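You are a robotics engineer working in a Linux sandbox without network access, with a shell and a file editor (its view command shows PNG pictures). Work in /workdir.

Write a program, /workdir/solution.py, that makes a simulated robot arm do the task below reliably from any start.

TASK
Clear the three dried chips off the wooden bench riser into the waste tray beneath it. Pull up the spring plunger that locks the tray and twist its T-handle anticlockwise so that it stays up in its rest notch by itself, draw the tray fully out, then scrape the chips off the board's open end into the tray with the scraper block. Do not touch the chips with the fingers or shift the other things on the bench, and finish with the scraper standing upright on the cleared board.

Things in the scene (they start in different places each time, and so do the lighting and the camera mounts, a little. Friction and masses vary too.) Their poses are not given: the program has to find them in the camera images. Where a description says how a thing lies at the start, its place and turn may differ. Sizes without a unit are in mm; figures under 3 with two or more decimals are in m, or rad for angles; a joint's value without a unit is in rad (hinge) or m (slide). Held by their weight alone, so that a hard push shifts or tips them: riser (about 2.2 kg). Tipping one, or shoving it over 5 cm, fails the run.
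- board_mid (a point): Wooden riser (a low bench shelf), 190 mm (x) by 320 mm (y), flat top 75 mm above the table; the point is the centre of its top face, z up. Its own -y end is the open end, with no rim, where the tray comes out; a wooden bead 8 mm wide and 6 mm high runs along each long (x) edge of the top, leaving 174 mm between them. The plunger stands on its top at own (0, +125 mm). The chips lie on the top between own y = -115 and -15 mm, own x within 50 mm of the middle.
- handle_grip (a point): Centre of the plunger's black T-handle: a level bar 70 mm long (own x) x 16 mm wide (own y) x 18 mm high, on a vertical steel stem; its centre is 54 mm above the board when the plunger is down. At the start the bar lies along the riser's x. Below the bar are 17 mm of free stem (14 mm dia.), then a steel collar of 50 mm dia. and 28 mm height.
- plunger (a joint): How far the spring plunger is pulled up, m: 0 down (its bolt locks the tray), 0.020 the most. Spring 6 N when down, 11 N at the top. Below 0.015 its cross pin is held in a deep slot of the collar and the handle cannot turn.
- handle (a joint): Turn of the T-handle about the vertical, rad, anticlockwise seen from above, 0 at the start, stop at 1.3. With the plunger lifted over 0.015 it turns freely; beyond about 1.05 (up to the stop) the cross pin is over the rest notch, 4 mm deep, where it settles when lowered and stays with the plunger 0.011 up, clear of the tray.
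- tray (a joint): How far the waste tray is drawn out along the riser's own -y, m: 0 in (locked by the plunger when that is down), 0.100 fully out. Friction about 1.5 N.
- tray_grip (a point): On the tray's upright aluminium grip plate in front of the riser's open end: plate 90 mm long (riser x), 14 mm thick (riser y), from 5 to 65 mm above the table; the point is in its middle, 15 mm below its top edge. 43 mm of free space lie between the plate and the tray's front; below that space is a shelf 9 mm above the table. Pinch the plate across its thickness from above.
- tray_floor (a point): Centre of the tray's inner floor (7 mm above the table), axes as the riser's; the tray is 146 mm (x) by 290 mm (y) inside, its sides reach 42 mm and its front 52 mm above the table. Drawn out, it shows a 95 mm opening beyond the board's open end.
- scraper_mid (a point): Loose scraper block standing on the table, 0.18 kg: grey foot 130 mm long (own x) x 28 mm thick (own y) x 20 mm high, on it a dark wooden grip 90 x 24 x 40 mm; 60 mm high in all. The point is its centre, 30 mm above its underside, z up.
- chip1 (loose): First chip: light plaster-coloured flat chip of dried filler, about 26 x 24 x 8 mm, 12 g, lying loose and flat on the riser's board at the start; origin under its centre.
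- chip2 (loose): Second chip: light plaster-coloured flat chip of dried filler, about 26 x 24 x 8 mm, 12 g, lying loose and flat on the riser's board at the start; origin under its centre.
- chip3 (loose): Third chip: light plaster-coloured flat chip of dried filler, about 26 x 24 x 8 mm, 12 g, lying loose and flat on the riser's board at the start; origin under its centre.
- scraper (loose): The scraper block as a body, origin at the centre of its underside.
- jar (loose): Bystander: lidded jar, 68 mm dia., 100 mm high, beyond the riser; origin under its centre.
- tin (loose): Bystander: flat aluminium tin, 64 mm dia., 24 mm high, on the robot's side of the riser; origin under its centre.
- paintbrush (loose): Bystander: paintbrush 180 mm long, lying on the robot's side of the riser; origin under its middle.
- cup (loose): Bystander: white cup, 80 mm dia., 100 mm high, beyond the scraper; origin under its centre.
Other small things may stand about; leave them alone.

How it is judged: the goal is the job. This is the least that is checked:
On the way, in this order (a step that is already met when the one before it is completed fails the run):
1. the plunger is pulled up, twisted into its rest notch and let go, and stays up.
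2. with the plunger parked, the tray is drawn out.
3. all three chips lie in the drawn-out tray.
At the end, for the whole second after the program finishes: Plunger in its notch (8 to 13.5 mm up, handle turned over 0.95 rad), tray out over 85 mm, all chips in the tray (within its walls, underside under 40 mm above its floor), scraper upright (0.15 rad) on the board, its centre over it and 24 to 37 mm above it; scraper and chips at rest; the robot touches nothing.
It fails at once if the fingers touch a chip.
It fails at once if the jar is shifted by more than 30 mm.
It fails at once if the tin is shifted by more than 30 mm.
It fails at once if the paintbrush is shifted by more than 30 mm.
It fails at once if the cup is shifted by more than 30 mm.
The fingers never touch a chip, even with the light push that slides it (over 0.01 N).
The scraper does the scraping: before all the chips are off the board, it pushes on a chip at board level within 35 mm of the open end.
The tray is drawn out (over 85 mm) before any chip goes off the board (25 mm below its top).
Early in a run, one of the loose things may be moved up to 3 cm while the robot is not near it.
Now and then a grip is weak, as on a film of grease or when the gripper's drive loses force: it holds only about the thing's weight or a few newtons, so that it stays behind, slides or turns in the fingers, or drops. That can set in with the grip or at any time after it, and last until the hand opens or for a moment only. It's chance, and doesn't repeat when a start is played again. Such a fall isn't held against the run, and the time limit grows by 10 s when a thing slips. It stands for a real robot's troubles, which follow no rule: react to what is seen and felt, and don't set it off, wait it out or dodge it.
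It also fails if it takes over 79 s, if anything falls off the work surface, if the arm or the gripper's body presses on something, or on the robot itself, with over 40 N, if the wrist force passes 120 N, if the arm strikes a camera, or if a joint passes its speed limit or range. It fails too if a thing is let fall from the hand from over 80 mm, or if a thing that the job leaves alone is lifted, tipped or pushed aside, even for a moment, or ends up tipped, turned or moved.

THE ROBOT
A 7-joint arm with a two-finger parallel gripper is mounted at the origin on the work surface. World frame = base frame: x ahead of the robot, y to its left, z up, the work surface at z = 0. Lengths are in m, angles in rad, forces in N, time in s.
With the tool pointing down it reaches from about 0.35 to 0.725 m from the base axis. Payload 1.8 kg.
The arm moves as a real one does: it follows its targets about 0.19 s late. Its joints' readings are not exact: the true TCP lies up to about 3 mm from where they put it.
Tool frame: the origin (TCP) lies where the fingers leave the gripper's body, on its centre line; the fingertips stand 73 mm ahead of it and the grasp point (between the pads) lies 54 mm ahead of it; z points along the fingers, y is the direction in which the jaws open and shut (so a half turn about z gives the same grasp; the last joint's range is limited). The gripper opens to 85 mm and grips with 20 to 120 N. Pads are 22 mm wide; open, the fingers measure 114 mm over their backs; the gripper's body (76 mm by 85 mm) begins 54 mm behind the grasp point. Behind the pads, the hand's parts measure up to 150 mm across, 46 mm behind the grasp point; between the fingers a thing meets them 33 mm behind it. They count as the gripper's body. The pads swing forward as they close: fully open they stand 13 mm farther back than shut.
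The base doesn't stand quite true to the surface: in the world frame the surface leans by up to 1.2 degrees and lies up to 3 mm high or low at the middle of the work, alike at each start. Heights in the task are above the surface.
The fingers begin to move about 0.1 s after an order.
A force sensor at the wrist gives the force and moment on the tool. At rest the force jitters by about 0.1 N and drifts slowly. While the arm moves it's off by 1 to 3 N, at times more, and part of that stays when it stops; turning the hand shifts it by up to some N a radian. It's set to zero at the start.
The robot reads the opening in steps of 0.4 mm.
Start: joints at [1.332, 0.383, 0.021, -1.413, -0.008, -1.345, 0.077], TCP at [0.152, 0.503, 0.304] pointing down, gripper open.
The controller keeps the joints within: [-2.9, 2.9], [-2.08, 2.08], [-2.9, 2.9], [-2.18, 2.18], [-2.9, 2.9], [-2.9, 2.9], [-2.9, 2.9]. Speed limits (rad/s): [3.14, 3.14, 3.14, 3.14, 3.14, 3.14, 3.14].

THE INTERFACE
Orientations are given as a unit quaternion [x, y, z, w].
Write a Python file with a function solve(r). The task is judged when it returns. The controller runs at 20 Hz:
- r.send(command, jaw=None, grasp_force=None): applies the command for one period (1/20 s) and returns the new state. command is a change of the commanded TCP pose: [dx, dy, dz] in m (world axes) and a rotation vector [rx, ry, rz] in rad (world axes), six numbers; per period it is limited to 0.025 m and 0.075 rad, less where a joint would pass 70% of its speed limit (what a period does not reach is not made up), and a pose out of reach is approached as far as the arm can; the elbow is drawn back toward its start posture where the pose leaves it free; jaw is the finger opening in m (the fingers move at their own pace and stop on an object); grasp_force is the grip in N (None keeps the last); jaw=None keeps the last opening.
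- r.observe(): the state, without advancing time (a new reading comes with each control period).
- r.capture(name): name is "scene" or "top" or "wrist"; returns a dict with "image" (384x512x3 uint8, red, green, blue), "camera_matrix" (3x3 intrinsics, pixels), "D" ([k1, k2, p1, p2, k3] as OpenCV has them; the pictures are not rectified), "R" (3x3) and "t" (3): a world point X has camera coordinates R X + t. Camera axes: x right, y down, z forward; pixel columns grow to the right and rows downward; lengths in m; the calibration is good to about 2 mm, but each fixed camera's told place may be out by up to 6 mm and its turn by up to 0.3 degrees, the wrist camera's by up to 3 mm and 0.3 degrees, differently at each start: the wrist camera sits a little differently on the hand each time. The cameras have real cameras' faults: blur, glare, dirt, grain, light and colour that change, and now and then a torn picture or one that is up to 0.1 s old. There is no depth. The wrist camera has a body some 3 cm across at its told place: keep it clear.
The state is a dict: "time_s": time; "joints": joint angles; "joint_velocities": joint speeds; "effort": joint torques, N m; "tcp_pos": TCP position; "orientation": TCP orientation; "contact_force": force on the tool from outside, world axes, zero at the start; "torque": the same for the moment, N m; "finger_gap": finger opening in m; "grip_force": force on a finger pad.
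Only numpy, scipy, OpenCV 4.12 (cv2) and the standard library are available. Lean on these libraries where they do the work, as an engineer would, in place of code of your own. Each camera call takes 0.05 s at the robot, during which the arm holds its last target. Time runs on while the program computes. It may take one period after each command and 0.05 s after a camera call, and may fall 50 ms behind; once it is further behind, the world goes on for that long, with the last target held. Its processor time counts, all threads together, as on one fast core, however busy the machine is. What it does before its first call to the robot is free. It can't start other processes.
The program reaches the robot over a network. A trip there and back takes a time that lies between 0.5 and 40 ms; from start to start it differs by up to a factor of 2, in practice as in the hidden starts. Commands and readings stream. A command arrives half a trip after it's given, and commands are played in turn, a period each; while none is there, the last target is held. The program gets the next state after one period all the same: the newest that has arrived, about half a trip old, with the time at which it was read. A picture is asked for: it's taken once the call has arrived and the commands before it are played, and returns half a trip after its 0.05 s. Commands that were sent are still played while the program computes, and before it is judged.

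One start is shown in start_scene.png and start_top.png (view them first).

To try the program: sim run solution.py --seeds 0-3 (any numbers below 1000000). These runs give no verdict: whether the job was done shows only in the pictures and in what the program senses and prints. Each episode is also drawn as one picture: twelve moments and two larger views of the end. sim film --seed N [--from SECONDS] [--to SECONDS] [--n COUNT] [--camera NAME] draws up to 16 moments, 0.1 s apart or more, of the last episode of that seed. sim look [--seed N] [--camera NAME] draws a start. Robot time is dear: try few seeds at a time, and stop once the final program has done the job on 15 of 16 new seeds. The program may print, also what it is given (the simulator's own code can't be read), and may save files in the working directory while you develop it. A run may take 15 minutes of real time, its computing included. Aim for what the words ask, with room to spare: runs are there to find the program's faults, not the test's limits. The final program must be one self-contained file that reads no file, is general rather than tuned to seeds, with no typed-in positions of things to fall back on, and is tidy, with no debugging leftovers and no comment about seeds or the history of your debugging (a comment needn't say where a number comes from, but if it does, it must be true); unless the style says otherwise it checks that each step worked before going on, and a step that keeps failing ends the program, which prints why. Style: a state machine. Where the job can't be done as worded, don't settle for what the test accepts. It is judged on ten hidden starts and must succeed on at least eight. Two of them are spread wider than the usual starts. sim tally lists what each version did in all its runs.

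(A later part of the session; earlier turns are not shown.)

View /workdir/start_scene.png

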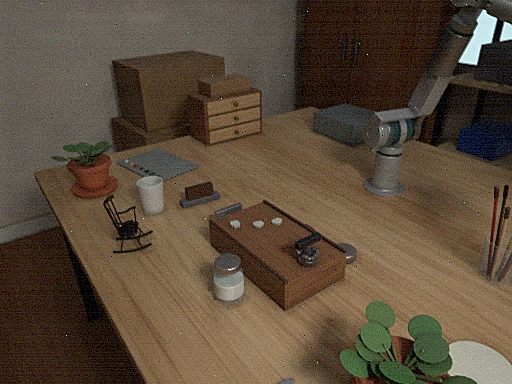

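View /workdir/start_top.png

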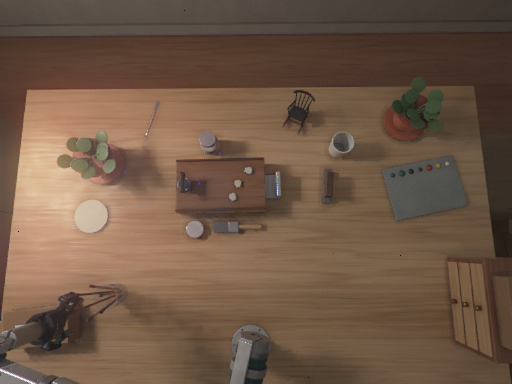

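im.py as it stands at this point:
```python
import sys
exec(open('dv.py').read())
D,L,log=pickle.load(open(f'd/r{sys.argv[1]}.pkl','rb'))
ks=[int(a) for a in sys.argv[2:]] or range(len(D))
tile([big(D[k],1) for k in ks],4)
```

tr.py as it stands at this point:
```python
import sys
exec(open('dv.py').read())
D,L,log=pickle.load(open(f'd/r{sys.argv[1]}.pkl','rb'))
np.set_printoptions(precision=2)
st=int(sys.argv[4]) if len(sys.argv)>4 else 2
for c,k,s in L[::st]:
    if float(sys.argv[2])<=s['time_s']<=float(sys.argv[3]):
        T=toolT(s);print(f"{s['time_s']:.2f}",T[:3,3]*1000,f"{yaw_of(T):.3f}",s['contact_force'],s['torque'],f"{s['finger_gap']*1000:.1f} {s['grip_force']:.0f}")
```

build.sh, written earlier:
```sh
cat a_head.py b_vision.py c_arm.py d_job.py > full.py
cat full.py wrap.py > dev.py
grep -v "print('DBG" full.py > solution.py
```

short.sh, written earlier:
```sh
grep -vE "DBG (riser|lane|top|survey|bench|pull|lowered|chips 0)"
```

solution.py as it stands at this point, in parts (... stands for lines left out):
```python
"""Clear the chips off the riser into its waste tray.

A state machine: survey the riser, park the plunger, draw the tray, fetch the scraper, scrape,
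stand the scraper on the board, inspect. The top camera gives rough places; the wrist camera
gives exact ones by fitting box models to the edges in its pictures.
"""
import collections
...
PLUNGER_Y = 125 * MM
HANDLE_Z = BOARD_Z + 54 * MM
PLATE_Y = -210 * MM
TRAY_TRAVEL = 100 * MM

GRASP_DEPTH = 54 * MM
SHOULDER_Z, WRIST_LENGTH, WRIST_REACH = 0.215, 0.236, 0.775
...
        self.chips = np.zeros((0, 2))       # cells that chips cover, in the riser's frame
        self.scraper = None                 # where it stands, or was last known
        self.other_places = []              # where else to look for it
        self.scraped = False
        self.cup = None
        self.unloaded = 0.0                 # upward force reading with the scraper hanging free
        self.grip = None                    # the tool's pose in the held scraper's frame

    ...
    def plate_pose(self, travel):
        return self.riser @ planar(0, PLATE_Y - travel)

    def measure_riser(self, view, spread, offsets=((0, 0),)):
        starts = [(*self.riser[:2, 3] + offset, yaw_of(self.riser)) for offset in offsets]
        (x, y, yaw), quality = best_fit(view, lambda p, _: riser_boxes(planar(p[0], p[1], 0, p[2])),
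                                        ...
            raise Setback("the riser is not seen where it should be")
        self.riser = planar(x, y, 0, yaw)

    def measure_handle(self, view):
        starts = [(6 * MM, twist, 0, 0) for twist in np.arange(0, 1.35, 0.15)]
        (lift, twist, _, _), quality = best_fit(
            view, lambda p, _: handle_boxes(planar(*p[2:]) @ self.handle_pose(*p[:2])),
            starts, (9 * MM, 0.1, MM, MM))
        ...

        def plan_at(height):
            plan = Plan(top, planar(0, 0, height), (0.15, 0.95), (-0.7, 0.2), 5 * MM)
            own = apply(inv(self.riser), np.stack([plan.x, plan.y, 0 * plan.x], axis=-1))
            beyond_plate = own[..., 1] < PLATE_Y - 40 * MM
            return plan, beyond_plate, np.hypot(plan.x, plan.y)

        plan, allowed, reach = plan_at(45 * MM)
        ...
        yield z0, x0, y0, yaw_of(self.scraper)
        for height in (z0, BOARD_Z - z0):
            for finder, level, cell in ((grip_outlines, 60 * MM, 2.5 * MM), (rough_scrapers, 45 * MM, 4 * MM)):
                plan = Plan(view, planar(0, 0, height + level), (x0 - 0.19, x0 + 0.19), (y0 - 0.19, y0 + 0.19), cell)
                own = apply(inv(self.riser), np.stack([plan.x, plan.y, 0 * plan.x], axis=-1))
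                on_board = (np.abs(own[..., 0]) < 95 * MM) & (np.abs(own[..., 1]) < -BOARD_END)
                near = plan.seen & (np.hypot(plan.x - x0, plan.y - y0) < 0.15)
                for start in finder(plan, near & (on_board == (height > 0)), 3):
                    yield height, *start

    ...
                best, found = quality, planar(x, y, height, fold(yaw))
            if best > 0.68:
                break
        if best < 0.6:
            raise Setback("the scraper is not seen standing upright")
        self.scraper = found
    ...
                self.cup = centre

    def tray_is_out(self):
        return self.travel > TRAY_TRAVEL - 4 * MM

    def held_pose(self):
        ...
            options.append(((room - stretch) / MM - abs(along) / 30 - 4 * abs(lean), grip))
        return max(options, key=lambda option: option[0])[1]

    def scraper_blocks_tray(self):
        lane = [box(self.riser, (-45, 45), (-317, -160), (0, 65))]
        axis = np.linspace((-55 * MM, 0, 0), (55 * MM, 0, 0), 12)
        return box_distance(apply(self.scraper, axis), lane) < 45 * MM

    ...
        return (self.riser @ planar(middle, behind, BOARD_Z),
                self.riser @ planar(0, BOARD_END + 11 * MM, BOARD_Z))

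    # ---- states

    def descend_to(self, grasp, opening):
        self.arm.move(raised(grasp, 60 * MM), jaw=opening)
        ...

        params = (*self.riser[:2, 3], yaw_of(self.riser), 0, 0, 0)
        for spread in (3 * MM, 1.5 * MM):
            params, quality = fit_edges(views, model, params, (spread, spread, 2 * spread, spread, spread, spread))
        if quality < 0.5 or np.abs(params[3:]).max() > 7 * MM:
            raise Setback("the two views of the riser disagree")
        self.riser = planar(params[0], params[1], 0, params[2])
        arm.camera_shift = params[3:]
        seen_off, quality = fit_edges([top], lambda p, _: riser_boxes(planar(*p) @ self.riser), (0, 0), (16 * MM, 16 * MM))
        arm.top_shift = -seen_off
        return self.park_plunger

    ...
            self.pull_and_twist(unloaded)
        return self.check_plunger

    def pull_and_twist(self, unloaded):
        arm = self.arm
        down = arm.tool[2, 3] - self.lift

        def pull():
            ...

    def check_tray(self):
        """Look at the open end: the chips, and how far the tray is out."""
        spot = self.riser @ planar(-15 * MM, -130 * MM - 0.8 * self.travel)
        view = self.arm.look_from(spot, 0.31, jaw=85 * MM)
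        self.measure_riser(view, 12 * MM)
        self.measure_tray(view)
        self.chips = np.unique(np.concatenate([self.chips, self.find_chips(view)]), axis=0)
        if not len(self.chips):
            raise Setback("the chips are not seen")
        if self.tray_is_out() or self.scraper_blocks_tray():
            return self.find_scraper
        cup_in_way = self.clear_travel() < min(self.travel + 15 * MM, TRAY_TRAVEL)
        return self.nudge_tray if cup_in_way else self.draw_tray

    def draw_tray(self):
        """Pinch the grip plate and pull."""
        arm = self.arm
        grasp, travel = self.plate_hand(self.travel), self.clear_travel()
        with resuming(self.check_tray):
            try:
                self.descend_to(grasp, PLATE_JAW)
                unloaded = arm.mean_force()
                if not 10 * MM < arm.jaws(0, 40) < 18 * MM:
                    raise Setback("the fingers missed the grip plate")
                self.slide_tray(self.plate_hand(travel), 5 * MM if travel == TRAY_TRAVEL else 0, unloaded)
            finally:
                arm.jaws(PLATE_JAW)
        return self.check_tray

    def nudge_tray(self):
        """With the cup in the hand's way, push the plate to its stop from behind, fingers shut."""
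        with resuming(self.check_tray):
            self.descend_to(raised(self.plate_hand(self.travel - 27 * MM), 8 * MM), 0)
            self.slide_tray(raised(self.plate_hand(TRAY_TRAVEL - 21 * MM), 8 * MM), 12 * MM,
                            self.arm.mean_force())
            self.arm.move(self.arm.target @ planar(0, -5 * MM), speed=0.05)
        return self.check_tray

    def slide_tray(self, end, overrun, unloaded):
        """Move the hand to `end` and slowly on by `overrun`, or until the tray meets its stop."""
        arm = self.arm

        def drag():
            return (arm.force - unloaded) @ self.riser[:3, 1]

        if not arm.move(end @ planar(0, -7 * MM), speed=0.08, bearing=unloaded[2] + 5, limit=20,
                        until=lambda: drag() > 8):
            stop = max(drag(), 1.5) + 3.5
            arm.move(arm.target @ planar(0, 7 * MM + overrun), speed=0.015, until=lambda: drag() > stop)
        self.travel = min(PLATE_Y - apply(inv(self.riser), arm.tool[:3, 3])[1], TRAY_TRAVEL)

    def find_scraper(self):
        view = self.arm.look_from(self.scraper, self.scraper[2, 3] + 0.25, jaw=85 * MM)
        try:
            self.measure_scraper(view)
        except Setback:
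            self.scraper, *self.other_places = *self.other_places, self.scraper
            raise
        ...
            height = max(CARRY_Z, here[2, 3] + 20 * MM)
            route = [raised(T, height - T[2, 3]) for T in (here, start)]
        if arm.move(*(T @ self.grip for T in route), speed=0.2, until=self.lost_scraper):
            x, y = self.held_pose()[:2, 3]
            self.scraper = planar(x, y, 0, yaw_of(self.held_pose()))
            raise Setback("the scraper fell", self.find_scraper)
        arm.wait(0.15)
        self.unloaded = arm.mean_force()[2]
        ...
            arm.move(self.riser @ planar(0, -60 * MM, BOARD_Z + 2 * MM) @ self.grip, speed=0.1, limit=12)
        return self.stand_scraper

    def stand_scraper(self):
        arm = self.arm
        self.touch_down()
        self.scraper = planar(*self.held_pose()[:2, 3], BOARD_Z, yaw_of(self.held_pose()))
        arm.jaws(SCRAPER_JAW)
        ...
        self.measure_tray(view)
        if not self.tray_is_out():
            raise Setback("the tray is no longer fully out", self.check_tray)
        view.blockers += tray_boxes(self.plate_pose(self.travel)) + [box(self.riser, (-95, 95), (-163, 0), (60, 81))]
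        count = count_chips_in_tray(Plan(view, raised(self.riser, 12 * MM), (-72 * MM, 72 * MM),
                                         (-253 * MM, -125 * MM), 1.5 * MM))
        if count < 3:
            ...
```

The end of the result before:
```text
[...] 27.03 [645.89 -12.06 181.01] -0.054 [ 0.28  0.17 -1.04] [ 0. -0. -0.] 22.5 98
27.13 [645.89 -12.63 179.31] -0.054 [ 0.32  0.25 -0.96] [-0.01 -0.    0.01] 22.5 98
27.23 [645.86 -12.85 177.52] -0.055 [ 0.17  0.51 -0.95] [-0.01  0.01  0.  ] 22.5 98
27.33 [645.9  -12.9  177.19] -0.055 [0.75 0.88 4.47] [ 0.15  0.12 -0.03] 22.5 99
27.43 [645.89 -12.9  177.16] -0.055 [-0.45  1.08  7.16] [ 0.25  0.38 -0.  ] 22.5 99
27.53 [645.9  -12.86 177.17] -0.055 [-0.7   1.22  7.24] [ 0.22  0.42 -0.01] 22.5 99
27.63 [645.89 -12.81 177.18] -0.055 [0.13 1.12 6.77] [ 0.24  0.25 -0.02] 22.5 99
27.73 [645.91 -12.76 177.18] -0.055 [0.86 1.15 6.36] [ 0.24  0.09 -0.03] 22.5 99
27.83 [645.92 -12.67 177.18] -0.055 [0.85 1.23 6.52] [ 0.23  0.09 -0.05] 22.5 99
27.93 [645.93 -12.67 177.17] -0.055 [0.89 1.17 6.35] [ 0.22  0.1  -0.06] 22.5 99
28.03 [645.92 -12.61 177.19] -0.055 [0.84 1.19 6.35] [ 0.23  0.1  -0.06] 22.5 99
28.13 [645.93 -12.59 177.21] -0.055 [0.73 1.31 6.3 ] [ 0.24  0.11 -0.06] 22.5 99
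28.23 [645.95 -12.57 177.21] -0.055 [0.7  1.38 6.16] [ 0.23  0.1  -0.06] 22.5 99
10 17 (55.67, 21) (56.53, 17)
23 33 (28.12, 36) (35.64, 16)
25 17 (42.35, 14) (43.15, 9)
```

```bash
cd /workdir; cat > inj.py <<'E'

_carry=Job.carry_scraper
_send=W.send
ST={}
def carry_scraper(self):
    ST.setdefault('t',self.arm.state['time_s']+DELAY)
    return _carry(self)
Job.carry_scraper=carry_scraper
def send(s,c,**k):
    if 't' in ST and ST['t']<=s.t<ST['t']+.25: k=dict(k,jaw=.027)
    elif 't' in ST and s.t>=ST['t']+.25 and 'done' not in ST: k=dict(k,jaw=0); ST['done']=1
    return _send(s,c,**k)
W.send=send
E
for a in "100 0.35" "101 1.2" "105 2.75"; do set -- $a; (cat dev.py inj.py; echo "DELAY=$2") > drop.py; sim run drop.py --seeds $1 | sh short.sh | grep -vE "DBG (tray|handle|twisted|drawn|chips)"; done
```

```text
seed 100: ran (49.04 s, 1.24 s of it while the program computed)
  peaks (forces smoothed over 0.04 s; joint_speed as a share of its limit): {'wrist_N': 12.12, 'joint_speed': 0.54}
  printed:
    [24.9 #7] DBG scraper 0.5314 -0.2454 0.0000 0.6361 1.0036
    [24.9 #7] DBG grip 0 10.0000
    [27.7 #8] DBG inhand -0.0007 0.0002 0.7731
    [28.9 #8] 28.9 s, carry_scraper: the scraper fell
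    [30.0 #9] DBG scraper 0.5462 -0.2363 0.0000 0.6724 0.4181
    [30.0 #9] DBG scraper 0.5253 -0.2529 0.0000 0.6379 0.8711
    [30.0 #9] DBG grip 0 10.0000
    [34.0 #10] DBG inhand -0.0008 0.0006 0.7563
    [37.8 #11] DBG inhand -0.0009 0.0002 0.7983
    [39.5 #11] DBG touchdown -0.0000
    [45.5 #12] DBG scraper 0.5093 0.2170 0.0750 -0.2122 0.9260
    [47.5 #13] DBG spots [1.8028 1.7146 1.1176 0.5668 0.4694]
    [47.5 #13] Done: plunger parked, tray out, chips in the tray, scraper standing on the board.
    saved 28
seed 100 drawn, picture: /workdir/pics/film_37_100.png
1 run
seed 101: ran (47.85 s, 1.25 s of it while the program computed)
  peaks (forces smoothed over 0.04 s; joint_speed as a share of its limit): {'wrist_N': 11.96, 'joint_speed': 0.35}
  printed:
    [25.6 #7] DBG scraper 0.4405 -0.3968 0.0000 -0.4566 0.8233
    [25.6 #7] DBG grip 0 10.0000
    [28.4 #8] DBG inhand 0.0003 0.0011 0.8151
    [30.5 #8] 30.5 s, carry_scraper: the scraper fell
    [31.5 #9] DBG scraper 0.4689 -0.2353 0.0000 -0.3577 0.1549
    [31.5 #9] DBG scraper 0.4977 -0.0812 0.0000 -1.3199 0.3482
    [31.5 #9] DBG scraper 0.4738 -0.2733 0.0000 -0.3464 0.8664
    [31.5 #9] DBG grip 0 10.0000
    [34.5 #10] DBG inhand -0.0001 0.0007 0.8067
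    [37.7 #11] DBG inhand 0.0002 0.0008 0.7227
    [39.3 #11] DBG touchdown 0.0001
    [45.0 #12] DBG scraper 0.5738 0.0687 0.0750 0.0672 0.8916
    [46.4 #13] DBG spots [1.3203 1.283  1.0937 0.372  0.2483]
    [46.4 #13] Done: plunger parked, tray out, chips in the tray, scraper standing on the board.
    saved 29
seed 101 drawn, picture: /workdir/pics/film_38_101.png
1 run
seed 105: ran (39.24 s, 3.71 s of it while the program computed)
  peaks (forces smoothed over 0.04 s; joint_speed as a share of its limit): {'wrist_N': 11.84, 'joint_speed': 0.35}
  printed:
    [25.6 #7] DBG scraper 0.5078 -0.2668 0.0000 0.4104 1.0252
    [25.6 #7] DBG grip 0 10.0000
    [28.3 #8] DBG inhand -0.0005 0.0014 0.9076
    [31.9 #8] 31.9 s, carry_scraper: the scraper fell
    [32.9 #9] DBG scraper 0.5050 0.2052 0.0000 -0.0156 0.5803
    [32.9 #9] DBG scraper 0.4068 0.1735 0.0000 1.6005 0.2917
    [32.9 #9] DBG scraper 0.6180 0.2707 0.0000 -1.5587 0.2857
    [32.9 #9] DBG scraper 0.4115 0.1245 0.0000 -1.5474 0.4021
    [32.9 #9] DBG scraper 0.4105 0.1081 0.0000 -0.7734 0.2133
    [32.9 #9] DBG scraper 0.4084 0.1462 0.0000 -0.7911 0.1968
    [32.9 #9] DBG scraper 0.4123 0.0994 0.0000 -1.5258 0.3660
    [32.9 #9] DBG scraper 0.5162 0.2302 0.0750 0.0081 0.4460
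    [32.9 #9] DBG scraper 0.5067 0.2638 0.0750 1.2903 0.2340
    [32.9 #9] DBG scraper 0.4759 0.1886 0.0750 -1.5550 0.2941
    [32.9 #9] DBG scraper 0.5437 0.2614 0.0750 -1.5835 0.3796
    [32.9 #9] DBG scraper 0.4575 0.1518 0.0750 -1.3837 0.3382
    [32.9 #9] DBG scraper 0.5437 0.2955 0.0750 -1.1225 0.2435
    [32.9 #9] 32.9 s, find_scraper: the scraper is not seen standing upright
    [34.3 #10] DBG scraper 0.5050 0.2051 0.0000 -0.0143 0.4808
    [34.3 #10] DBG scraper 0.4343 0.1734 0.0000 1.5908 0.3980
    [34.3 #10] DBG scraper 0.5660 0.0591 0.0000 0.0202 0.2449
    [34.3 #10] DBG scraper 0.6178 0.2725 0.0000 -1.5558 0.2350
    [34.3 #10] DBG scraper 0.3757 0.0961 0.0000 -1.2462 0.3235
    [34.3 #10] DBG scraper 0.4076 0.1461 0.0000 -0.6884 0.2022
    [34.3 #10] DBG scraper 0.3787 0.2304 0.0000 1.5157 0.5075
    [34.3 #10] DBG scraper 0.5143 0.2290 0.0750 -0.0170 0.5519
    [34.3 #10] DBG scraper 0.4800 0.2626 0.0750 1.4527 0.2169
    [34.3 #10] DBG scraper 0.4827 0.1723 0.0750 -1.5466 0.3333
    [34.3 #10] DBG scraper 0.5155 0.2620 0.0750 1.5561 0.3750
    [34.3 #10] DBG scraper 0.4338 0.1304 0.0750 -1.4853 0.4778
    [34.3 #10] DBG scraper 0.5350 0.2824 0.0750 -1.2429 0.3422
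    [34.3 #10] 34.3 s, find_scraper: the scraper is not seen standing upright
    [35.7 #11] DBG scraper 0.5050 0.2051 0.0000 -0.0137 0.4744
    [35.7 #11] DBG scraper 0.4055 0.2126 0.0000 -1.5604 0.2586
    [35.7 #11] DBG scraper 0.4348 0.1490 0.0000 1.5976 0.4491
    [35.7 #11] DBG scraper 0.5660 0.0591 0.0000 0.0212 0.2347
    [35.7 #11] DBG scraper 0.3762 0.0957 0.0000 -1.2602 0.3043
    [35.7 #11] DBG scraper 0.4099 0.1478 0.0000 -0.7241 0.1693
    [35.7 #11] DBG scraper 0.3770 0.2298 0.0000 1.5636 0.5000
    [35.7 #11] DBG scraper 0.5203 0.2289 0.0750 -0.0165 0.5514
    [35.7 #11] DBG scraper 0.4933 0.2637 0.0750 1.2513 0.2528
    [35.7 #11] DBG scraper 0.5192 0.1521 0.0750 -1.5352 0.2830
    [35.7 #11] DBG scraper 0.5436 0.2614 0.0750 -1.5832 0.3981
    [35.7 #11] DBG scraper 0.4598 0.1321 0.0750 -1.1096 0.2480
    [35.7 #11] DBG scraper 0.5387 0.2923 0.0750 -1.0178 0.2179
    [35.7 #11] 35.7 s, find_scraper: the scraper is not seen standing upright
    [37.1 #12] DBG scraper 0.5050 0.2052 0.0000 -0.0155 0.5803
    [37.1 #12] DBG scraper 0.4053 0.2185 0.0000 -1.5645 0.2636
    [37.1 #12] DBG scraper 0.4348 0.1490 0.0000 1.5971 0.4120
    [37.1 #12] DBG scraper 0.5660 0.0591 0.0000 0.0212 0.2296
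    [37.1 #12] DBG scraper 0.3748 0.0976 0.0000 -1.2192 0.3235
    [37.1 #12] DBG scraper 0.4078 0.1460 0.0000 -0.6897 0.2131
    [37.1 #12] DBG scraper 0.3770 0.2298 0.0000 1.5639 0.4776
    [37.1 #12] DBG scraper 0.5202 0.2309 0.0750 -0.0173 0.5234
    [37.1 #12] DBG scraper 0.4890 0.2639 0.0750 1.3631 0.2471
    [37.1 #12] DBG scraper 0.5192 0.1521 0.0750 -1.5324 0.2736
    [37.1 #12] DBG scraper 0.5436 0.2614 0.0750 -1.5848 0.3704
    [37.1 #12] DBG scraper 0.4341 0.1305 0.0750 -1.4918 0.4222
    [37.1 #12] DBG scraper 0.5330 0.2915 0.0750 -1.2170 0.2723
    [37.1 #12] 37.2 s, find_scraper: the scraper is not seen standing upright
    [37.1 #12] Stopping: find_scraper failed 4 times, lastly because the scraper is not seen standing upright.
    saved 30
seed 105 drawn, picture: /workdir/pics/film_39_105.png
1 run
```

```bash
cd /workdir; python3 im.py 30 8 9 10 11; python3 tr.py 30 30.6 32.2 2
```

View /workdir/m.png

```text
30.62 [514.53  19.27 215.08] 0.166 [ 2.35 -2.52 -0.9 ] [ 0.05  0.04 -0.06] 22.9 98
30.72 [513.5   39.01 215.17] 0.149 [ 2.6  -2.03 -1.74] [ 0.04  0.06 -0.06] 22.9 98
30.82 [513.38  58.83 215.23] 0.132 [ 1.71 -2.09 -1.03] [ 0.05  0.03 -0.06] 22.9 98
30.92 [513.84  78.73 215.34] 0.116 [ 1.98 -1.28 -2.03] [ 0.05  0.05 -0.05] 22.9 98
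31.02 [514.25  98.67 215.36] 0.099 [ 1.59 -1.94 -1.73] [ 0.06  0.04 -0.05] 22.9 98
31.12 [514.71 118.57 215.41] 0.082 [ 1.53 -1.59 -0.67] [ 0.06  0.04 -0.07] 22.9 98
31.22 [515.12 138.51 215.43] 0.065 [ 1.32 -2.79 -1.85] [ 0.05  0.04 -0.06] 22.9 98
31.32 [515.86 157.33 215.99] 0.052 [ 1.94 -2.08  0.32] [ 0.07  0.05 -0.06] 26.8 0
31.42 [516.71 173.3  216.04] 0.040 [ 1.87 -2.11  0.21] [ 0.08  0.05 -0.05] 27.2 0
31.52 [516.   184.9  215.58] 0.037 [ 1.93 -1.67  0.52] [ 0.08  0.04 -0.04] 22.5 0
31.62 [516.3  188.15 214.2 ] 0.033 [ 2.23 -1.99  0.16] [ 0.05  0.03 -0.05] 7.5 0
31.72 [517.04 187.36 213.23] 0.026 [ 1.71 -1.93  0.18] [ 0.09  0.05 -0.05] 0.0 0
31.82 [517.42 186.24 213.36] 0.026 [ 2.3  -2.57  0.56] [ 0.03  0.02 -0.05] 0.0 0
31.92 [516.45 188.03 213.17] 0.029 [ 2.03 -1.71  0.69] [ 0.06  0.05 -0.03] 0.0 0
32.02 [516.39 187.67 213.25] 0.031 [ 2.25 -2.34 -0.14] [ 0.02  0.01 -0.05] 0.0 0
32.12 [515.05 188.04 217.68] 0.032 [ 2.22 -2.54  0.12] [ 0.06  0.06 -0.06] 0.0 0
```

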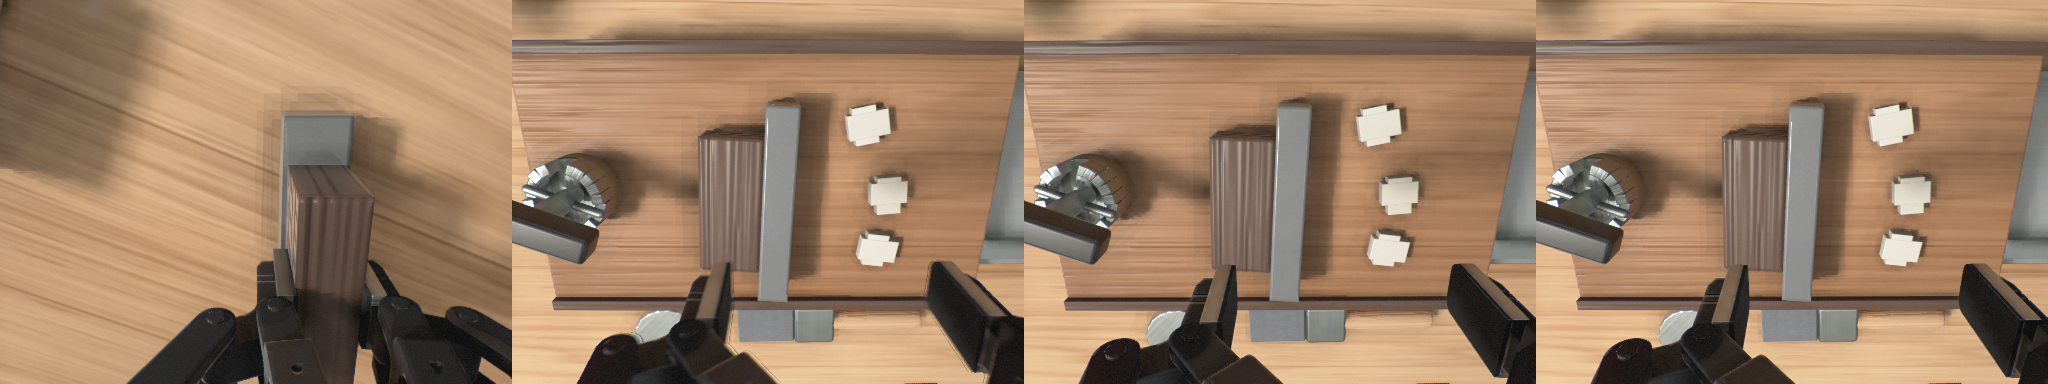

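```bash
cd /workdir; python3 - <<'E'
s=open('d_job.py').read()
s=s.replace('''            x, y = self.held_pose()[:2, 3]
            self.scraper = planar(x, y, 0, yaw_of(self.held_pose()))
''','''            x, y = self.held_pose()[:2, 3]
            self.scraper = planar(x, y, BOARD_Z if self.over_board(x, y) else 0, yaw_of(self.held_pose()))
''')
s=s.replace('''                own = apply(inv(self.riser), np.stack([plan.x, plan.y, 0 * plan.x], axis=-1))
                on_board = (np.abs(own[..., 0]) < 95 * MM) & (np.abs(own[..., 1]) < -BOARD_END)
''','').replace("near & (on_board == (height > 0))","near & (self.over_board(plan.x, plan.y) == (height > 0))")
s=s.replace('''            own = apply(inv(self.riser), np.stack([plan.x, plan.y, 0 * plan.x], axis=-1))
            beyond_plate = own[..., 1] < PLATE_Y - 40 * MM
''','''            beyond_plate = self.on_riser(plan.x, plan.y)[1] < PLATE_Y - 40 * MM
''')
s=s.replace('''    def measure_riser(''','''    def on_riser(self, x, y):
        """Bench coordinates as the riser's own."""
        own = apply(inv(self.riser), np.stack([x, y, 0 * x], axis=-1))
        return own[..., 0], own[..., 1]

    def over_board(self, x, y):
        across, along = self.on_riser(x, y)
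        return (np.abs(across) < 95 * MM) & (np.abs(along) < -BOARD_END)

    def measure_riser(''')
s=s.replace("if best < 0.6:","if best < 0.62:")
s=s.replace('''        if not len(self.chips):
            raise Setback("the chips are not seen")
        if self.tray_is_out() or self.scraper_blocks_tray():
            return self.find_scraper
        cup_in_way = self.clear_travel() < min(self.travel + 15 * MM, TRAY_TRAVEL)
        return self.nudge_tray if cup_in_way else self.draw_tray
''','''        if not len(self.chips):
            raise Setback("the chips are not seen")
        if self.tray_is_out():
            return self.inspect_tray if self.scraped else self.find_scraper
        if self.scraper_blocks_tray():
            return self.find_scraper
        cup_in_way = self.clear_travel() < min(self.travel + 15 * MM, TRAY_TRAVEL)
        next_state = self.nudge_tray if cup_in_way else self.draw_tray
        if self.travel < expected - TRAY_TOLERANCE:
            raise Setback("the tray did not come out as far as it was drawn", next_state)
        return next_state
''')
s=s.replace('''        spot = self.riser @ planar(-15 * MM, -130 * MM - 0.8 * self.travel)
''','''        expected = self.travel
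        spot = self.riser @ planar(-15 * MM, -130 * MM - 0.8 * expected)
''')
s=s.replace("TRAY_TRAVEL - 4 * MM","TRAY_TRAVEL - TRAY_TOLERANCE")
a=s.index("    def draw_tray");b=s.index("    def find_scraper")
s=s[:a]+'''    def draw_tray(self):
        """Pinch the grip plate and pull."""
        arm = self.arm
        travel = self.clear_travel()
        with resuming(self.check_tray):
            try:
                self.descend_to(self.plate_hand(self.travel), PLATE_JAW)
                unloaded = arm.mean_force()
                if not 10 * MM < arm.jaws(0, 40) < 18 * MM:
                    raise Setback("the fingers missed the grip plate")
                self.slide_tray(self.plate_hand(travel), 5 * MM if travel == TRAY_TRAVEL else 0, unloaded)
            finally:
                arm.jaws(PLATE_JAW)
        self.travel = travel
        return self.check_tray

    def nudge_tray(self):
        """With the cup in the hand's way, push the plate to its stop from behind, fingers shut."""
        arm = self.arm
        with resuming(self.check_tray):
            self.descend_to(raised(self.plate_hand(self.travel - 27 * MM), 8 * MM), 0)
            end = raised(self.plate_hand(TRAY_TRAVEL - 21 * MM), 8 * MM)
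            self.slide_tray(end, 12 * MM, arm.mean_force())
            arm.move(arm.target @ planar(0, -5 * MM), speed=0.05)
        self.travel = TRAY_TRAVEL
        return self.check_tray

    def slide_tray(self, end, overrun, unloaded):
        """Move the hand to `end` and slowly on by `overrun`, or until the tray meets its stop."""
        arm = self.arm

        def drag():
            return (arm.force - unloaded) @ self.riser[:3, 1]

        # Bearing down a little keeps the riser's weight on the table.
        if not arm.move(end @ planar(0, -7 * MM), speed=0.08, bearing=unloaded[2] + 5, limit=20,
                        until=lambda: drag() > 8):
            stop = max(drag(), 1.5) + 3.5
            arm.move(arm.target @ planar(0, 7 * MM + overrun), speed=0.015, until=lambda: drag() > stop)
        print('DBG drawn', PLATE_Y - apply(inv(self.riser), arm.tool[:3, 3])[1], arm.force - unloaded)

'''+s[b:]
s=s.replace('''    def find_scraper(self):
''','''    def find_scraper(self):
        """Look at the scraper from close by; failing that, try the next likely place."""
''').replace('''    def stand_scraper(self):
''','''    def stand_scraper(self):
        """Set the scraper down on the board and let go."""
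''').replace('''    def scraper_blocks_tray(self):
''','''    def scraper_blocks_tray(self):
        """Whether the scraper is so near the tray's path that it must go onto the board first."""
''').replace('''    def measure_handle(self, view):
''','''    def measure_handle(self, view):
        """Note the handle's lift and twist; returns whether it is parked."""
''').replace('''    def pull_and_twist(self, unloaded):
''','''    def pull_and_twist(self, unloaded):
        """With the handle gripped: the spring's pull shows that it comes up, the torque that it turns."""
''')
s=s.replace("    # ---- states\n","    # ---- states and their motions\n")
s=s.replace("        self.scraped = False\n        self.cup = None\n","        self.scraped = False                # whether the chips last seen have had their stroke\n        self.cup = None                     # its (x, y)\n")
s=s.replace('''        seen_off, quality = fit_edges([top], lambda p, _: riser_boxes(planar(*p) @ self.riser), (0, 0), (16 * MM, 16 * MM))
        print('DBG top', seen_off, quality)''','''        seen_off, _ = fit_edges([top], lambda p, _: riser_boxes(planar(*p) @ self.riser),
                                (0, 0), (16 * MM, 16 * MM))''')
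s=s.replace("            params, quality = fit_edges(views, model, params, (spread, spread, 2 * spread, spread, spread, spread))","            params, quality = fit_edges(views, model, params, spread * np.array([1, 1, 2, 1, 1, 1]))")
s=s.replace('''                plan = Plan(view, planar(0, 0, height + level), (x0 - 0.19, x0 + 0.19), (y0 - 0.19, y0 + 0.19), cell)''','''                plan = Plan(view, planar(0, 0, height + level),
                            (x0 - 0.19, x0 + 0.19), (y0 - 0.19, y0 + 0.19), cell)''')
s=s.replace('''        view.blockers += tray_boxes(self.plate_pose(self.travel)) + [box(self.riser, (-95, 95), (-163, 0), (60, 81))]
''','''        board = box(self.riser, (-95, 95), (-163, 0), (60, 81))
        view.blockers += tray_boxes(self.plate_pose(self.travel)) + [board]
''')
open('d_job.py','w').write(s)
s=open('a_head.py').read()
s=s.replace("TRAY_TRAVEL = 100 * MM\n","TRAY_TRAVEL, TRAY_TOLERANCE = 100 * MM, 4 * MM\n")
s=s.replace('''A state machine: survey the riser, park the plunger, draw the tray, fetch the scraper, scrape,
stand the scraper on the board, inspect. The top''','''A state machine: survey the riser, park the plunger, draw the tray, fetch the scraper, scrape,
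stand the scraper on the board, inspect. Each step is checked and, if need be, retried. The top''').replace("The top camera gives rough places; the wrist camera\ngives exact ones by fitting box models to the edges in its pictures.","The top\ncamera gives rough places; the wrist camera gives exact ones, by fitting box models to its edges.")
open('a_head.py','w').write(s)
E
sh build.sh; grep -n DBG solution.py; awk 'length>112{print FILENAME": "FNR": "length}' solution.py; cat solution.py | sed -n '1,60p;395,900p'
```

```text
solution.py: 306: 113
solution.py: 431: 118
solution.py: 432: 115
"""Clear the chips off the riser into its waste tray.

A state machine: survey the riser, park the plunger, draw the tray, fetch the scraper, scrape,
stand the scraper on the board, inspect. Each step is checked and, if need be, retried. The top
camera gives rough places; the wrist camera gives exact ones, by fitting box models to its edges.
"""
import collections
import contextlib
import itertools

import cv2
import numpy as np
from scipy import ndimage
from scipy.spatial.transform import Rotation

MM = 1e-3
PERIOD = 0.05
LAG_PERIODS = 4

# The work surface in the arm's frame, z = Z0 + SX x + SY y, measured by touching it.
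BENCH_Z0, BENCH_SX, BENCH_SY = -0.00864, 0.01087, -0.01703

BOARD_Z = 75 * MM
BOARD_END = -160 * MM
PLUNGER_Y = 125 * MM
HANDLE_Z = BOARD_Z + 54 * MM
PLATE_Y = -210 * MM
TRAY_TRAVEL, TRAY_TOLERANCE = 100 * MM, 4 * MM

GRASP_DEPTH = 54 * MM
SHOULDER_Z, WRIST_LENGTH, WRIST_REACH = 0.215, 0.236, 0.775

LIFT = 17.5 * MM          # between the top of the slot (15) and the stop (20)
NOTCH_LIFT = 11 * MM
SLOT_DEPTH = 15 * MM
TWIST = 1.2               # between the start of the notch (1.05) and the stop (1.3)
PLATE_GRASP_Z = 55 * MM
PLATE_JAW = 30 * MM
SCRAPER_GRASP_Z = 46 * MM
SCRAPER_JAW = 38 * MM
CARRY_Z = 112 * MM        # the carried scraper's underside: above the cup
CHIP_AREA, CHIP_CELL = 500 * MM ** 2, 2 * MM
MAX_ATTEMPTS = 4


class Setback(Exception):
    """A step did not work; `resume` is the state to go on from, by default the same one."""

    def __init__(self, reason, resume=None):
        super().__init__(reason)
        self.resume = resume


@contextlib.contextmanager
def resuming(state):
    """Have any setback in the block go on from the given state."""
    try:
        yield
    except Setback as setback:
        setback.resume = setback.resume or state
        low, mid, high = (strength[rows, peak + k] for k in (-1, 0, 1))
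        found = (mid > 0.3) & (mid >= low) & (mid >= high)
        offset = peak - width + 0.5 * (low - high) / np.minimum(low - 2 * mid + high, -1e-6)
        change = np.zeros(len(params))
        for _ in range(4):
            weight = found * mid / (1 + ((offset - jacobian @ change) / 1.5) ** 2)
            weighted = jacobian.T * weight
            change = np.linalg.solve(weighted @ jacobian + np.diag(4 / spread ** 2), weighted @ offset)
        params += change
    return params, float(np.mean(found & (np.abs(offset - jacobian @ change) < 2.5)))


def best_fit(view, model, starts, spread, others=()):
    fits = [fit_edges([view], model, start, spread, others) for start in starts]
    return max(fits, key=lambda fit: fit[1])


def chip_cells(plan):
    """Centres of the board plan's cells that show chips: grey, light, and sharper than lens dirt."""
    grey = plan.seen & (plan.grey > np.median(plan.grey[plan.seen]) + 0.22)
    labels, count = ndimage.label(ndimage.binary_opening(grey, np.ones((5, 5))))
    slope = np.hypot(*np.gradient(plan.grey)) + 0.5 * np.hypot(*np.gradient(plan.dark))
    inner = ndimage.binary_erosion(plan.seen)
    cells = np.zeros_like(grey)
    for label in range(1, count + 1):
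        patch = labels == label
        around = ndimage.binary_dilation(patch, iterations=2) & inner
        lighter = np.percentile(plan.dark[around], 90) - np.median(plan.dark[patch])
        if patch.sum() > 40 and lighter > 0.2 and np.percentile(slope[around], 90) > 0.13:
            cells |= patch
    return np.stack([plan.x[cells], plan.y[cells]], axis=1)


def count_chips_in_tray(plan):
    """How many spots on the tray's floor are yellower than the metal, or outlined across its grain."""
    edges = np.minimum(np.abs(cv2.Sobel(plan.dark, -1, 1, 0)) / 0.32, 1)
    yellow = np.minimum(*(plan.contrast(-plan.grey, 0, [(-5, 5, -6, 6)], [(-8, 8, y - 3, y + 3)]) for y in (-21, 21)))
    outlined = np.minimum(*(plan.contrast(edges, 0, [(-8, 8, y - 4, y + 4)], [(-5, 5, -4, 4)]) for y in (-12, 12)))
    score = cv2.GaussianBlur(10 * yellow + 1.5 * np.maximum(outlined, 0), (0, 0), 1)
    score *= cv2.erode(plan.seen.astype(np.uint8), np.ones((5, 5), np.uint8))
    summits = score == cv2.dilate(score, np.ones((11, 11), np.uint8))
    return len(plan.peaks(lambda _: score, [0], summits & (score > 0.42), 3, 19 * MM))


# ---------------------------------------------------------------- arm

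class Arm:
    """Smooth, force-guarded tool motions and pictures, in the bench frame."""

    def __init__(self, robot):
        self.robot = robot
        self.state = robot.observe()
        self.target = self.tool
        self.squeeze = 0.0                  # grip force last ordered
        self.mount = None                   # told pose of the wrist camera on the tool
        self.camera_shift = np.zeros(3)     # true less told place of the wrist camera, tool axes
        self.top_shift = np.zeros(2)        # the same for the top camera, along the bench

    @property
    def tool(self):
        turn = Rotation.from_quat(self.state["orientation"]).as_rotvec()
        return inv(BENCH) @ pose(self.state["tcp_pos"], turn)

    @property
    def force(self):
        return np.asarray(self.state["contact_force"]) @ BENCH[:3, :3]

    @property
    def gap(self):
        return self.state["finger_gap"]

    def grip_is_weak(self):
        return self.state["grip_force"] < 0.45 * self.squeeze

    def shift(self, before, after, gain=1.0, **gripper):
        """For one period, change the commanded pose by a share of the way between two poses."""
        change = np.array([after[:3, 3] - before[:3, 3], rotvec_of(after @ inv(before))])
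        self.state = self.robot.send(gain * (change @ BENCH[:3, :3].T).ravel(), **gripper)

    def step(self, target, **gripper):
        self.shift(self.target, target, **gripper)
        self.target = target

    def wait(self, seconds):
        for _ in range(round(seconds / PERIOD)):
            self.step(self.target)

    def mean_force(self, seconds=0.15):
        readings = []
        for _ in range(round(seconds / PERIOD)):
            self.step(self.target)
            readings.append(self.force)
        return np.mean(readings, axis=0)

    def path(self, goals, speed, turn_rate):
        """Poses, one per period, through the goals, with eased ends and rounded corners."""
        back = inv(self.target)
        knots = np.array([[*T[:3, 3], *rotvec_of(T @ back)] for T in (self.target, *goals)])
        legs = np.diff(knots, axis=0)
        spans = np.maximum(np.linalg.norm(legs[:, :3], axis=1) / speed,
                           np.linalg.norm(legs[:, 3:], axis=1) / turn_rate)
        times = np.concatenate([[0], np.cumsum(spans + 1e-6)]) / PERIOD
        ease = 6 if speed > 0.1 else 3
        ticks = np.arange(2 - ease, np.ceil(times[-1]) + ease)
        rows = np.transpose([np.convolve(np.interp(ticks, times, k), np.ones(ease) / ease, "valid")
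                             for k in knots.T])
        start = pose(rotvec=rotvec_of(self.target))
        return [pose(row[:3], row[3:]) @ start for row in rows]

    def move(self, *goals, speed=0.3, turn_rate=1.1, until=None, bearing=None, limit=15.0, **gripper):
        """Move through the goals; stop there and return True as soon as until() holds.

        With `bearing`, the height gives like a spring about that reading of the upward force.
        """
        unloaded, give = self.force, 0.0
        poses = self.path(goals, speed, turn_rate)
        for target in poses + poses[-1:] * (LAG_PERIODS if until else 0):
            if bearing is not None:
                give += 0.25 * (np.clip(0.2 * (self.force[2] - bearing), -2.5, 2.5) * MM - give)
            self.step(raised(target, give), **gripper)
            if np.linalg.norm(self.force - unloaded) > limit:
                self.halt()
                raise Setback("the hand ran into something")
            if until and until():
                self.halt()
                return True
        return False

    def halt(self):
        """Draw the target back to where the tool is."""
        for target in self.path([self.tool], 0.4, 1.2):
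            self.step(target)

    def settle(self, tolerance=0.7 * MM):
        """Let the tool come to rest and take out the offset that is left."""
        self.wait(0.35)
        for _ in range(3):
            error = self.target @ inv(self.tool)
            if (np.linalg.norm(self.target[:3, 3] - self.tool[:3, 3]) < tolerance
                    and np.linalg.norm(rotvec_of(error)) < 0.005):
                return
            gain = min(0.8, 20 * MM / np.linalg.norm(self.target[:3, 3] - self.tool[:3, 3]))
            self.shift(self.tool, self.target, gain)
            self.wait(0.3)

    def jaws(self, opening, grip=None):
        """Order an opening, wait until the fingers stop, and return their gap."""
        gaps, self.squeeze = [], grip or self.squeeze
        while len(gaps) < 6 or (abs(gaps[-1] - gaps[-3]) > 0.3 * MM and len(gaps) < 40):
            self.step(self.target, jaw=opening, grasp_force=grip)
            gaps.append(self.gap)
        return self.gap

    def look(self, name):
        shot = self.robot.capture(name)
        self.state = self.robot.observe()
        to_camera = np.eye(4)
        to_camera[:3, :3], to_camera[:3, 3] = shot["R"], shot["t"]
        camera = inv(to_camera @ BENCH)
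        if name == "top":
            camera[:2, 3] += self.top_shift
            return View(shot, camera)
        if self.mount is None:
            self.mount = inv(self.tool) @ camera
        tool = camera @ inv(self.mount)
        camera[:3, 3] += tool[:3, :3] @ self.camera_shift
        return View(shot, camera, tool, hand_boxes(tool, self.gap))

    def look_from(self, spot, height, **gripper):
        """A wrist picture from the given height over a spot, or as near as the arm reaches."""
        goal = planar(*spot[:2, 3], height, yaw_of(spot)) @ POINT_DOWN
        goal[:2, 3] *= 1 - overreach(goal) / np.hypot(*goal[:2, 3])
        rise = max(0, min(height, 0.24) - self.target[2, 3])
        if rise > 0:
            self.move(raised(self.target, rise))
        self.move(goal, speed=0.35, **gripper)
        self.settle(3 * MM)
        return self.look("wrist")


# ---------------------------------------------------------------- the job

class Job:
    """The states; each does one step, checks it and returns the next state."""

    def __init__(self, robot):
        self.arm = Arm(robot)
        self.home = self.arm.target
        self.riser = None
        self.lift, self.twist = 0.0, 0.0    # of the plunger
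        self.travel = 0.0                   # of the tray
        self.chips = np.zeros((0, 2))       # cells that chips cover, in the riser's frame
        self.scraper = None                 # where it stands, or was last known
        self.other_places = []              # where else to look for it
        self.scraped = False                # whether the chips last seen have had their stroke
        self.cup = None                     # its (x, y)
        self.unloaded = 0.0                 # upward force reading with the scraper hanging free
        self.grip = None                    # the tool's pose in the held scraper's frame

    def run(self):
        state, setbacks = self.survey, collections.Counter()
        while state:
            try:
                state = state()
            except Setback as setback:
                name = state.__name__
                setbacks[name] += 1
                print(f"{self.arm.state['time_s']:.1f} s, {name}: {setback}")
                if setbacks[name] >= MAX_ATTEMPTS:
                    print(f"Stopping: {name} failed {MAX_ATTEMPTS} times, lastly because {setback}.")
                    return
                state = setback.resume or state
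        print("Done: plunger parked, tray out, chips in the tray, scraper standing on the board.")

    # ---- measurements

    def handle_pose(self, lift, twist):
        return self.riser @ planar(0, PLUNGER_Y, HANDLE_Z + lift, twist)

    def plate_pose(self, travel):
        return self.riser @ planar(0, PLATE_Y - travel)

    def on_riser(self, x, y):
        """Bench coordinates as the riser's own."""
        own = apply(inv(self.riser), np.stack([x, y, 0 * x], axis=-1))
        return own[..., 0], own[..., 1]

    def over_board(self, x, y):
        across, along = self.on_riser(x, y)
        return (np.abs(across) < 95 * MM) & (np.abs(along) < -BOARD_END)

    def measure_riser(self, view, spread, offsets=((0, 0),)):
        starts = [(*self.riser[:2, 3] + offset, yaw_of(self.riser)) for offset in offsets]
        (x, y, yaw), quality = best_fit(view, lambda p, _: riser_boxes(planar(p[0], p[1], 0, p[2])),
                                        starts, (spread, spread, 4 * spread))
        if quality < 0.4:
            raise Setback("the riser is not seen where it should be")
        self.riser = planar(x, y, 0, yaw)

    def measure_handle(self, view):
        """Note the handle's lift and twist; returns whether it is parked."""
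        starts = [(6 * MM, twist, 0, 0) for twist in np.arange(0, 1.35, 0.15)]
        (lift, twist, _, _), quality = best_fit(
            view, lambda p, _: handle_boxes(planar(*p[2:]) @ self.handle_pose(*p[:2])),
            starts, (9 * MM, 0.1, MM, MM))
        if quality < 0.45:
            raise Setback("the handle is not seen")
        self.twist = twist
        if twist < 0.3 and lift < 5 * MM:
            self.lift = 0.0
        else:
            self.lift = SLOT_DEPTH if twist < 0.95 else (SLOT_DEPTH + NOTCH_LIFT) / 2
        return twist > 1.1 and lift > 3 * MM

    def measure_tray(self, view):
        starts = np.arange(0, 101, 20)[:, None] * MM
        (travel,), quality = best_fit(view, lambda p, _: tray_boxes(self.plate_pose(p[0])),
                                      starts, (12 * MM,), riser_boxes(self.riser))
        if quality < 0.35:
            raise Setback("the tray's grip plate is not seen")
        self.travel = travel

    def find_chips(self, view):
        view.blockers += [(T, half + 4 * MM) for T, half in scraper_boxes(self.scraper)]
        chips = chip_cells(Plan(view, raised(self.riser, BOARD_Z + 6 * MM), (-78 * MM, 84 * MM),
                                (BOARD_END + 2 * MM, 70 * MM), CHIP_CELL))
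        return chips

    def measure_bench(self):
        """Rough places of the scraper and the cup, from the top camera."""
        top = self.arm.look("top")

        def plan_at(height):
            plan = Plan(top, planar(0, 0, height), (0.15, 0.95), (-0.7, 0.2), 5 * MM)
            beyond_plate = self.on_riser(plan.x, plan.y)[1] < PLATE_Y - 40 * MM
            return plan, beyond_plate, np.hypot(plan.x, plan.y)

        plan, allowed, reach = plan_at(45 * MM)
        guesses = rough_scrapers(plan, allowed & (reach > 0.3) & (reach < 0.78), 3)
        self.scraper, *self.other_places = (planar(x, y, 0, yaw) for x, y, yaw in guesses)
        plan, allowed, reach = plan_at(90 * MM)
        self.cup = rough_cup(plan, allowed & (reach > 0.45) & (reach < 0.9))

    def scraper_starts(self, view):
        """Guesses (height, x, y, yaw) at the scraper's pose, the likeliest first."""
        x0, y0, z0 = self.scraper[:3, 3]
        yield z0, x0, y0, yaw_of(self.scraper)
        for height in (z0, BOARD_Z - z0):
            for finder, level, cell in ((grip_outlines, 60 * MM, 2.5 * MM), (rough_scrapers, 45 * MM, 4 * MM)):
                plan = Plan(view, planar(0, 0, height + level),
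                            (x0 - 0.19, x0 + 0.19), (y0 - 0.19, y0 + 0.19), cell)
                near = plan.seen & (np.hypot(plan.x - x0, plan.y - y0) < 0.15)
                for start in finder(plan, near & (self.over_board(plan.x, plan.y) == (height > 0)), 3):
                    yield height, *start

    def measure_scraper(self, view):
        """Find the scraper standing on the table or the board, near its last known place."""
        best, found = 0.0, None
        for height, *start in self.scraper_starts(view):
            def model(p, _):
                return scraper_boxes(planar(p[0], p[1], height, p[2]))
            start, _ = fit_edges([view], model, start, (18 * MM, 14 * MM, 0.15))
            (x, y, yaw), quality = fit_edges([view], model, start, (6 * MM, 6 * MM, 0.04))
            if np.linalg.norm((x, y, height) - self.scraper[:3, 3]) < 10 * MM:
                quality += 0.12     # less evidence is needed for where it is expected
            if quality > best:
                best, found = quality, planar(x, y, height, fold(yaw))
            if best > 0.68:
                break
        if best < 0.62:
            raise Setback("the scraper is not seen standing upright")
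        self.scraper = found

    def measure_cup(self, view):
        """Sharpen the cup's place if it is close enough to matter."""
        if np.linalg.norm(self.cup - view.tool[:2, 3]) < 0.13:
            centre, quality = fit_edges([view], lambda p, _: cup_rim_boxes(p), self.cup, (15 * MM, 15 * MM))
            if quality > 0.35:
                self.cup = centre

    def tray_is_out(self):
        return self.travel > TRAY_TRAVEL - TRAY_TOLERANCE

    def held_pose(self):
        return self.arm.tool @ inv(self.grip)

    def lost_scraper(self):
        return self.arm.gap < 20 * MM

    def sits_in_hand(self):
        """Whether the wrist camera shows the scraper in the fingers as it was gripped."""
        view = self.arm.look("wrist")
        held = view.tool @ inv(self.grip)
        (along, _, rise), quality = fit_edges([view], lambda p, _: scraper_boxes(held @ planar(*p)),
                                              np.zeros(3), (3 * MM, 1.5 * MM, 8 * MM))
        return quality > 0.5 and abs(rise) < 5 * MM and abs(along) < 6 * MM

    # ---- planning

    def plan_grip(self):
        """The plainest grip on the scraper that keeps the hand clear of the cup and the tray."""
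        outline = hand_outline(SCRAPER_JAW)
        obstacles = tray_boxes(self.plate_pose(self.travel)) + riser_boxes(self.riser)[:1]
        options = []
        for along, lean in itertools.product((0, -16, 16, -32, 32), (0, -0.25, 0.25, -0.5, 0.5, -0.7)):
            grip = hand_at(pose((along * MM, 0, SCRAPER_GRASP_Z), (0, lean, 0)))
            points = apply(self.scraper @ grip, outline)
            room = min(cup_distance(points, self.cup) - 4 * MM, box_distance(points, obstacles), 10 * MM)
            stretch = max(overreach(place @ grip) for place in (self.scraper, self.stroke()[0]))
            options.append(((room - stretch) / MM - abs(along) / 30 - 4 * abs(lean), grip))
        return max(options, key=lambda option: option[0])[1]

    def scraper_blocks_tray(self):
        """Whether the scraper is so near the tray's path that it must go onto the board first."""
        lane = [box(self.riser, (-45, 45), (-317, -160), (0, 65))]
        axis = np.linspace((-55 * MM, 0, 0), (55 * MM, 0, 0), 12)
        return box_distance(apply(self.scraper, axis), lane) < 45 * MM

    def plate_hand(self, travel):
        return hand_at(raised(self.plate_pose(travel), PLATE_GRASP_Z))

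    def clear_travel(self):
        """How far the pinching hand can draw the tray before it comes near the cup."""
        outline = hand_outline(PLATE_JAW)
        for travel in np.linspace(TRAY_TRAVEL, 0, 21):
            if cup_distance(apply(self.plate_hand(travel), outline), self.cup) > 12 * MM:
                break
        return travel

    def stroke(self):
        """The scraper's poses at the ends of a stroke that brings the chips over the tray's middle."""
        low, high = self.chips.min(axis=0), self.chips.max(axis=0)
        middle = np.clip((low[0] + high[0]) / 2, -14 * MM, 14 * MM)
        if len(self.chips) * CHIP_CELL ** 2 < 2.5 * CHIP_AREA:
            # Some chip may be unseen: start behind the whole stretch that they lie in.
            high[1] = max(high[1], 0)
        behind = min(high[1] + 26 * MM, 52 * MM)
        return (self.riser @ planar(middle, behind, BOARD_Z),
                self.riser @ planar(0, BOARD_END + 11 * MM, BOARD_Z))

    # ---- states and their motions

    def descend_to(self, grasp, opening):
        self.arm.move(raised(grasp, 60 * MM), jaw=opening)
        self.arm.move(grasp, speed=0.1, limit=10)
        self.arm.settle()

    def survey(self):
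        """Find the riser; two views a turn apart also show how the wrist camera sits."""
        arm = self.arm
        arm.camera_shift, arm.top_shift = np.zeros(3), np.zeros(2)
        if self.riser is not None:
            arm.move(raised(self.home, 50 * MM))    # out of the top camera's way for another try
        top = arm.look("top")
        x, y, yaw = rough_riser(top)
        self.riser = planar(x, y, 0, yaw)
        arm.move(raised(self.home, 50 * MM))
        views = [arm.look_from(self.handle_pose(0, TWIST) @ planar(-15 * MM, 0), 0.29)]
        self.measure_riser(views[0], 22 * MM, np.array([(0, 0), (40, 0), (-40, 0), (0, 40), (0, -40)]) * MM)
        views.append(arm.look_from(self.handle_pose(0, 0) @ planar(-15 * MM, 0), 0.29))
        self.measure_riser(views[1], 10 * MM)

        def model(p, view):
            riser = planar(*-view.tool[:3, :3] @ p[3:]) @ planar(p[0], p[1], 0, p[2])
            return riser_boxes(riser) + handle_boxes(riser @ planar(0, PLUNGER_Y, HANDLE_Z))

        params = (*self.riser[:2, 3], yaw_of(self.riser), 0, 0, 0)
        for spread in (3 * MM, 1.5 * MM):
            params, quality = fit_edges(views, model, params, spread * np.array([1, 1, 2, 1, 1, 1]))
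        if quality < 0.5 or np.abs(params[3:]).max() > 7 * MM:
            raise Setback("the two views of the riser disagree")
        self.riser = planar(params[0], params[1], 0, params[2])
        arm.camera_shift = params[3:]
        seen_off, _ = fit_edges([top], lambda p, _: riser_boxes(planar(*p) @ self.riser),
                                (0, 0), (16 * MM, 16 * MM))
        arm.top_shift = -seen_off
        return self.park_plunger

    def park_plunger(self):
        """Grip the handle, pull it up, twist it and lower it into its notch."""
        arm = self.arm
        grasp = hand_at(self.handle_pose(self.lift + 2 * MM, self.twist))
        with resuming(self.check_plunger):
            self.descend_to(grasp, 45 * MM)
            unloaded = arm.mean_force()[2]
            if not 12 * MM < arm.jaws(0, 60) < 20 * MM:
                raise Setback("the fingers missed the handle")
            self.pull_and_twist(unloaded)
        return self.check_plunger

    def pull_and_twist(self, unloaded):
        """With the handle gripped: the spring's pull shows that it comes up, the torque that it turns."""
        arm = self.arm
        down = arm.tool[2, 3] - self.lift

        def pull():
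            return unloaded - arm.force[2]

        arm.move(raised(arm.target, LIFT - self.lift), speed=0.03, limit=20)
        arm.wait(0.3)
        for _ in range(20):
            if arm.tool[2, 3] > down + LIFT - MM:
                break
            arm.step(raised(arm.target, 0.1 * MM))
        if pull() < 8.5 or arm.grip_is_weak():
            raise Setback("the handle slipped out of the grip")

        free = arm.state["torque"][2]
        # The tool creeps upward while it turns, so it is aimed a little lower.
        level = raised(arm.target, down + LIFT - 1.5 * MM - arm.target[2, 3])
        turn = self.twist - TWIST
        for angle, rate in ((max(turn, -0.2), 0.35), (turn, 0.8)):
            if arm.move(level @ planar(0, 0, 0, angle), turn_rate=rate, limit=20,
                        until=lambda: abs(arm.state["torque"][2] - free) > 0.45):
                raise Setback("the handle does not turn")
        arm.move(raised(arm.target, NOTCH_LIFT - LIFT - 2 * MM), speed=0.02, limit=25, until=lambda: pull() < 4)

    def check_plunger(self):
        """Let go, and see whether the handle stays up and turned."""
        arm = self.arm
        arm.jaws(45 * MM)
        view = arm.look_from(arm.target @ POINT_DOWN, 0.27, jaw=85 * MM)
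        self.measure_riser(view, 12 * MM)
        if not self.measure_handle(view):
            raise Setback("the plunger is not in its notch", self.park_plunger)
        self.measure_bench()
        return self.check_tray

    def check_tray(self):
        """Look at the open end: the chips, and how far the tray is out."""
        expected = self.travel
        spot = self.riser @ planar(-15 * MM, -130 * MM - 0.8 * expected)
        view = self.arm.look_from(spot, 0.31, jaw=85 * MM)
        self.measure_riser(view, 12 * MM)
        self.measure_tray(view)
        self.chips = np.unique(np.concatenate([self.chips, self.find_chips(view)]), axis=0)
        if not len(self.chips):
            raise Setback("the chips are not seen")
        if self.tray_is_out():
            return self.inspect_tray if self.scraped else self.find_scraper
        if self.scraper_blocks_tray():
            return self.find_scraper
        cup_in_way = self.clear_travel() < min(self.travel + 15 * MM, TRAY_TRAVEL)
        next_state = self.nudge_tray if cup_in_way else self.draw_tray
        if self.travel < expected - TRAY_TOLERANCE:
            raise Setback("the tray did not come out as far as it was drawn", next_state)
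        return next_state

    def draw_tray(self):
        """Pinch the grip plate and pull."""
        arm = self.arm
        travel = self.clear_travel()
        with resuming(self.check_tray):
            try:
                self.descend_to(self.plate_hand(self.travel), PLATE_JAW)
                unloaded = arm.mean_force()
                if not 10 * MM < arm.jaws(0, 40) < 18 * MM:
                    raise Setback("the fingers missed the grip plate")
                self.slide_tray(self.plate_hand(travel), 5 * MM if travel == TRAY_TRAVEL else 0, unloaded)
            finally:
                arm.jaws(PLATE_JAW)
        self.travel = travel
        return self.check_tray

    def nudge_tray(self):
        """With the cup in the hand's way, push the plate to its stop from behind, fingers shut."""
```

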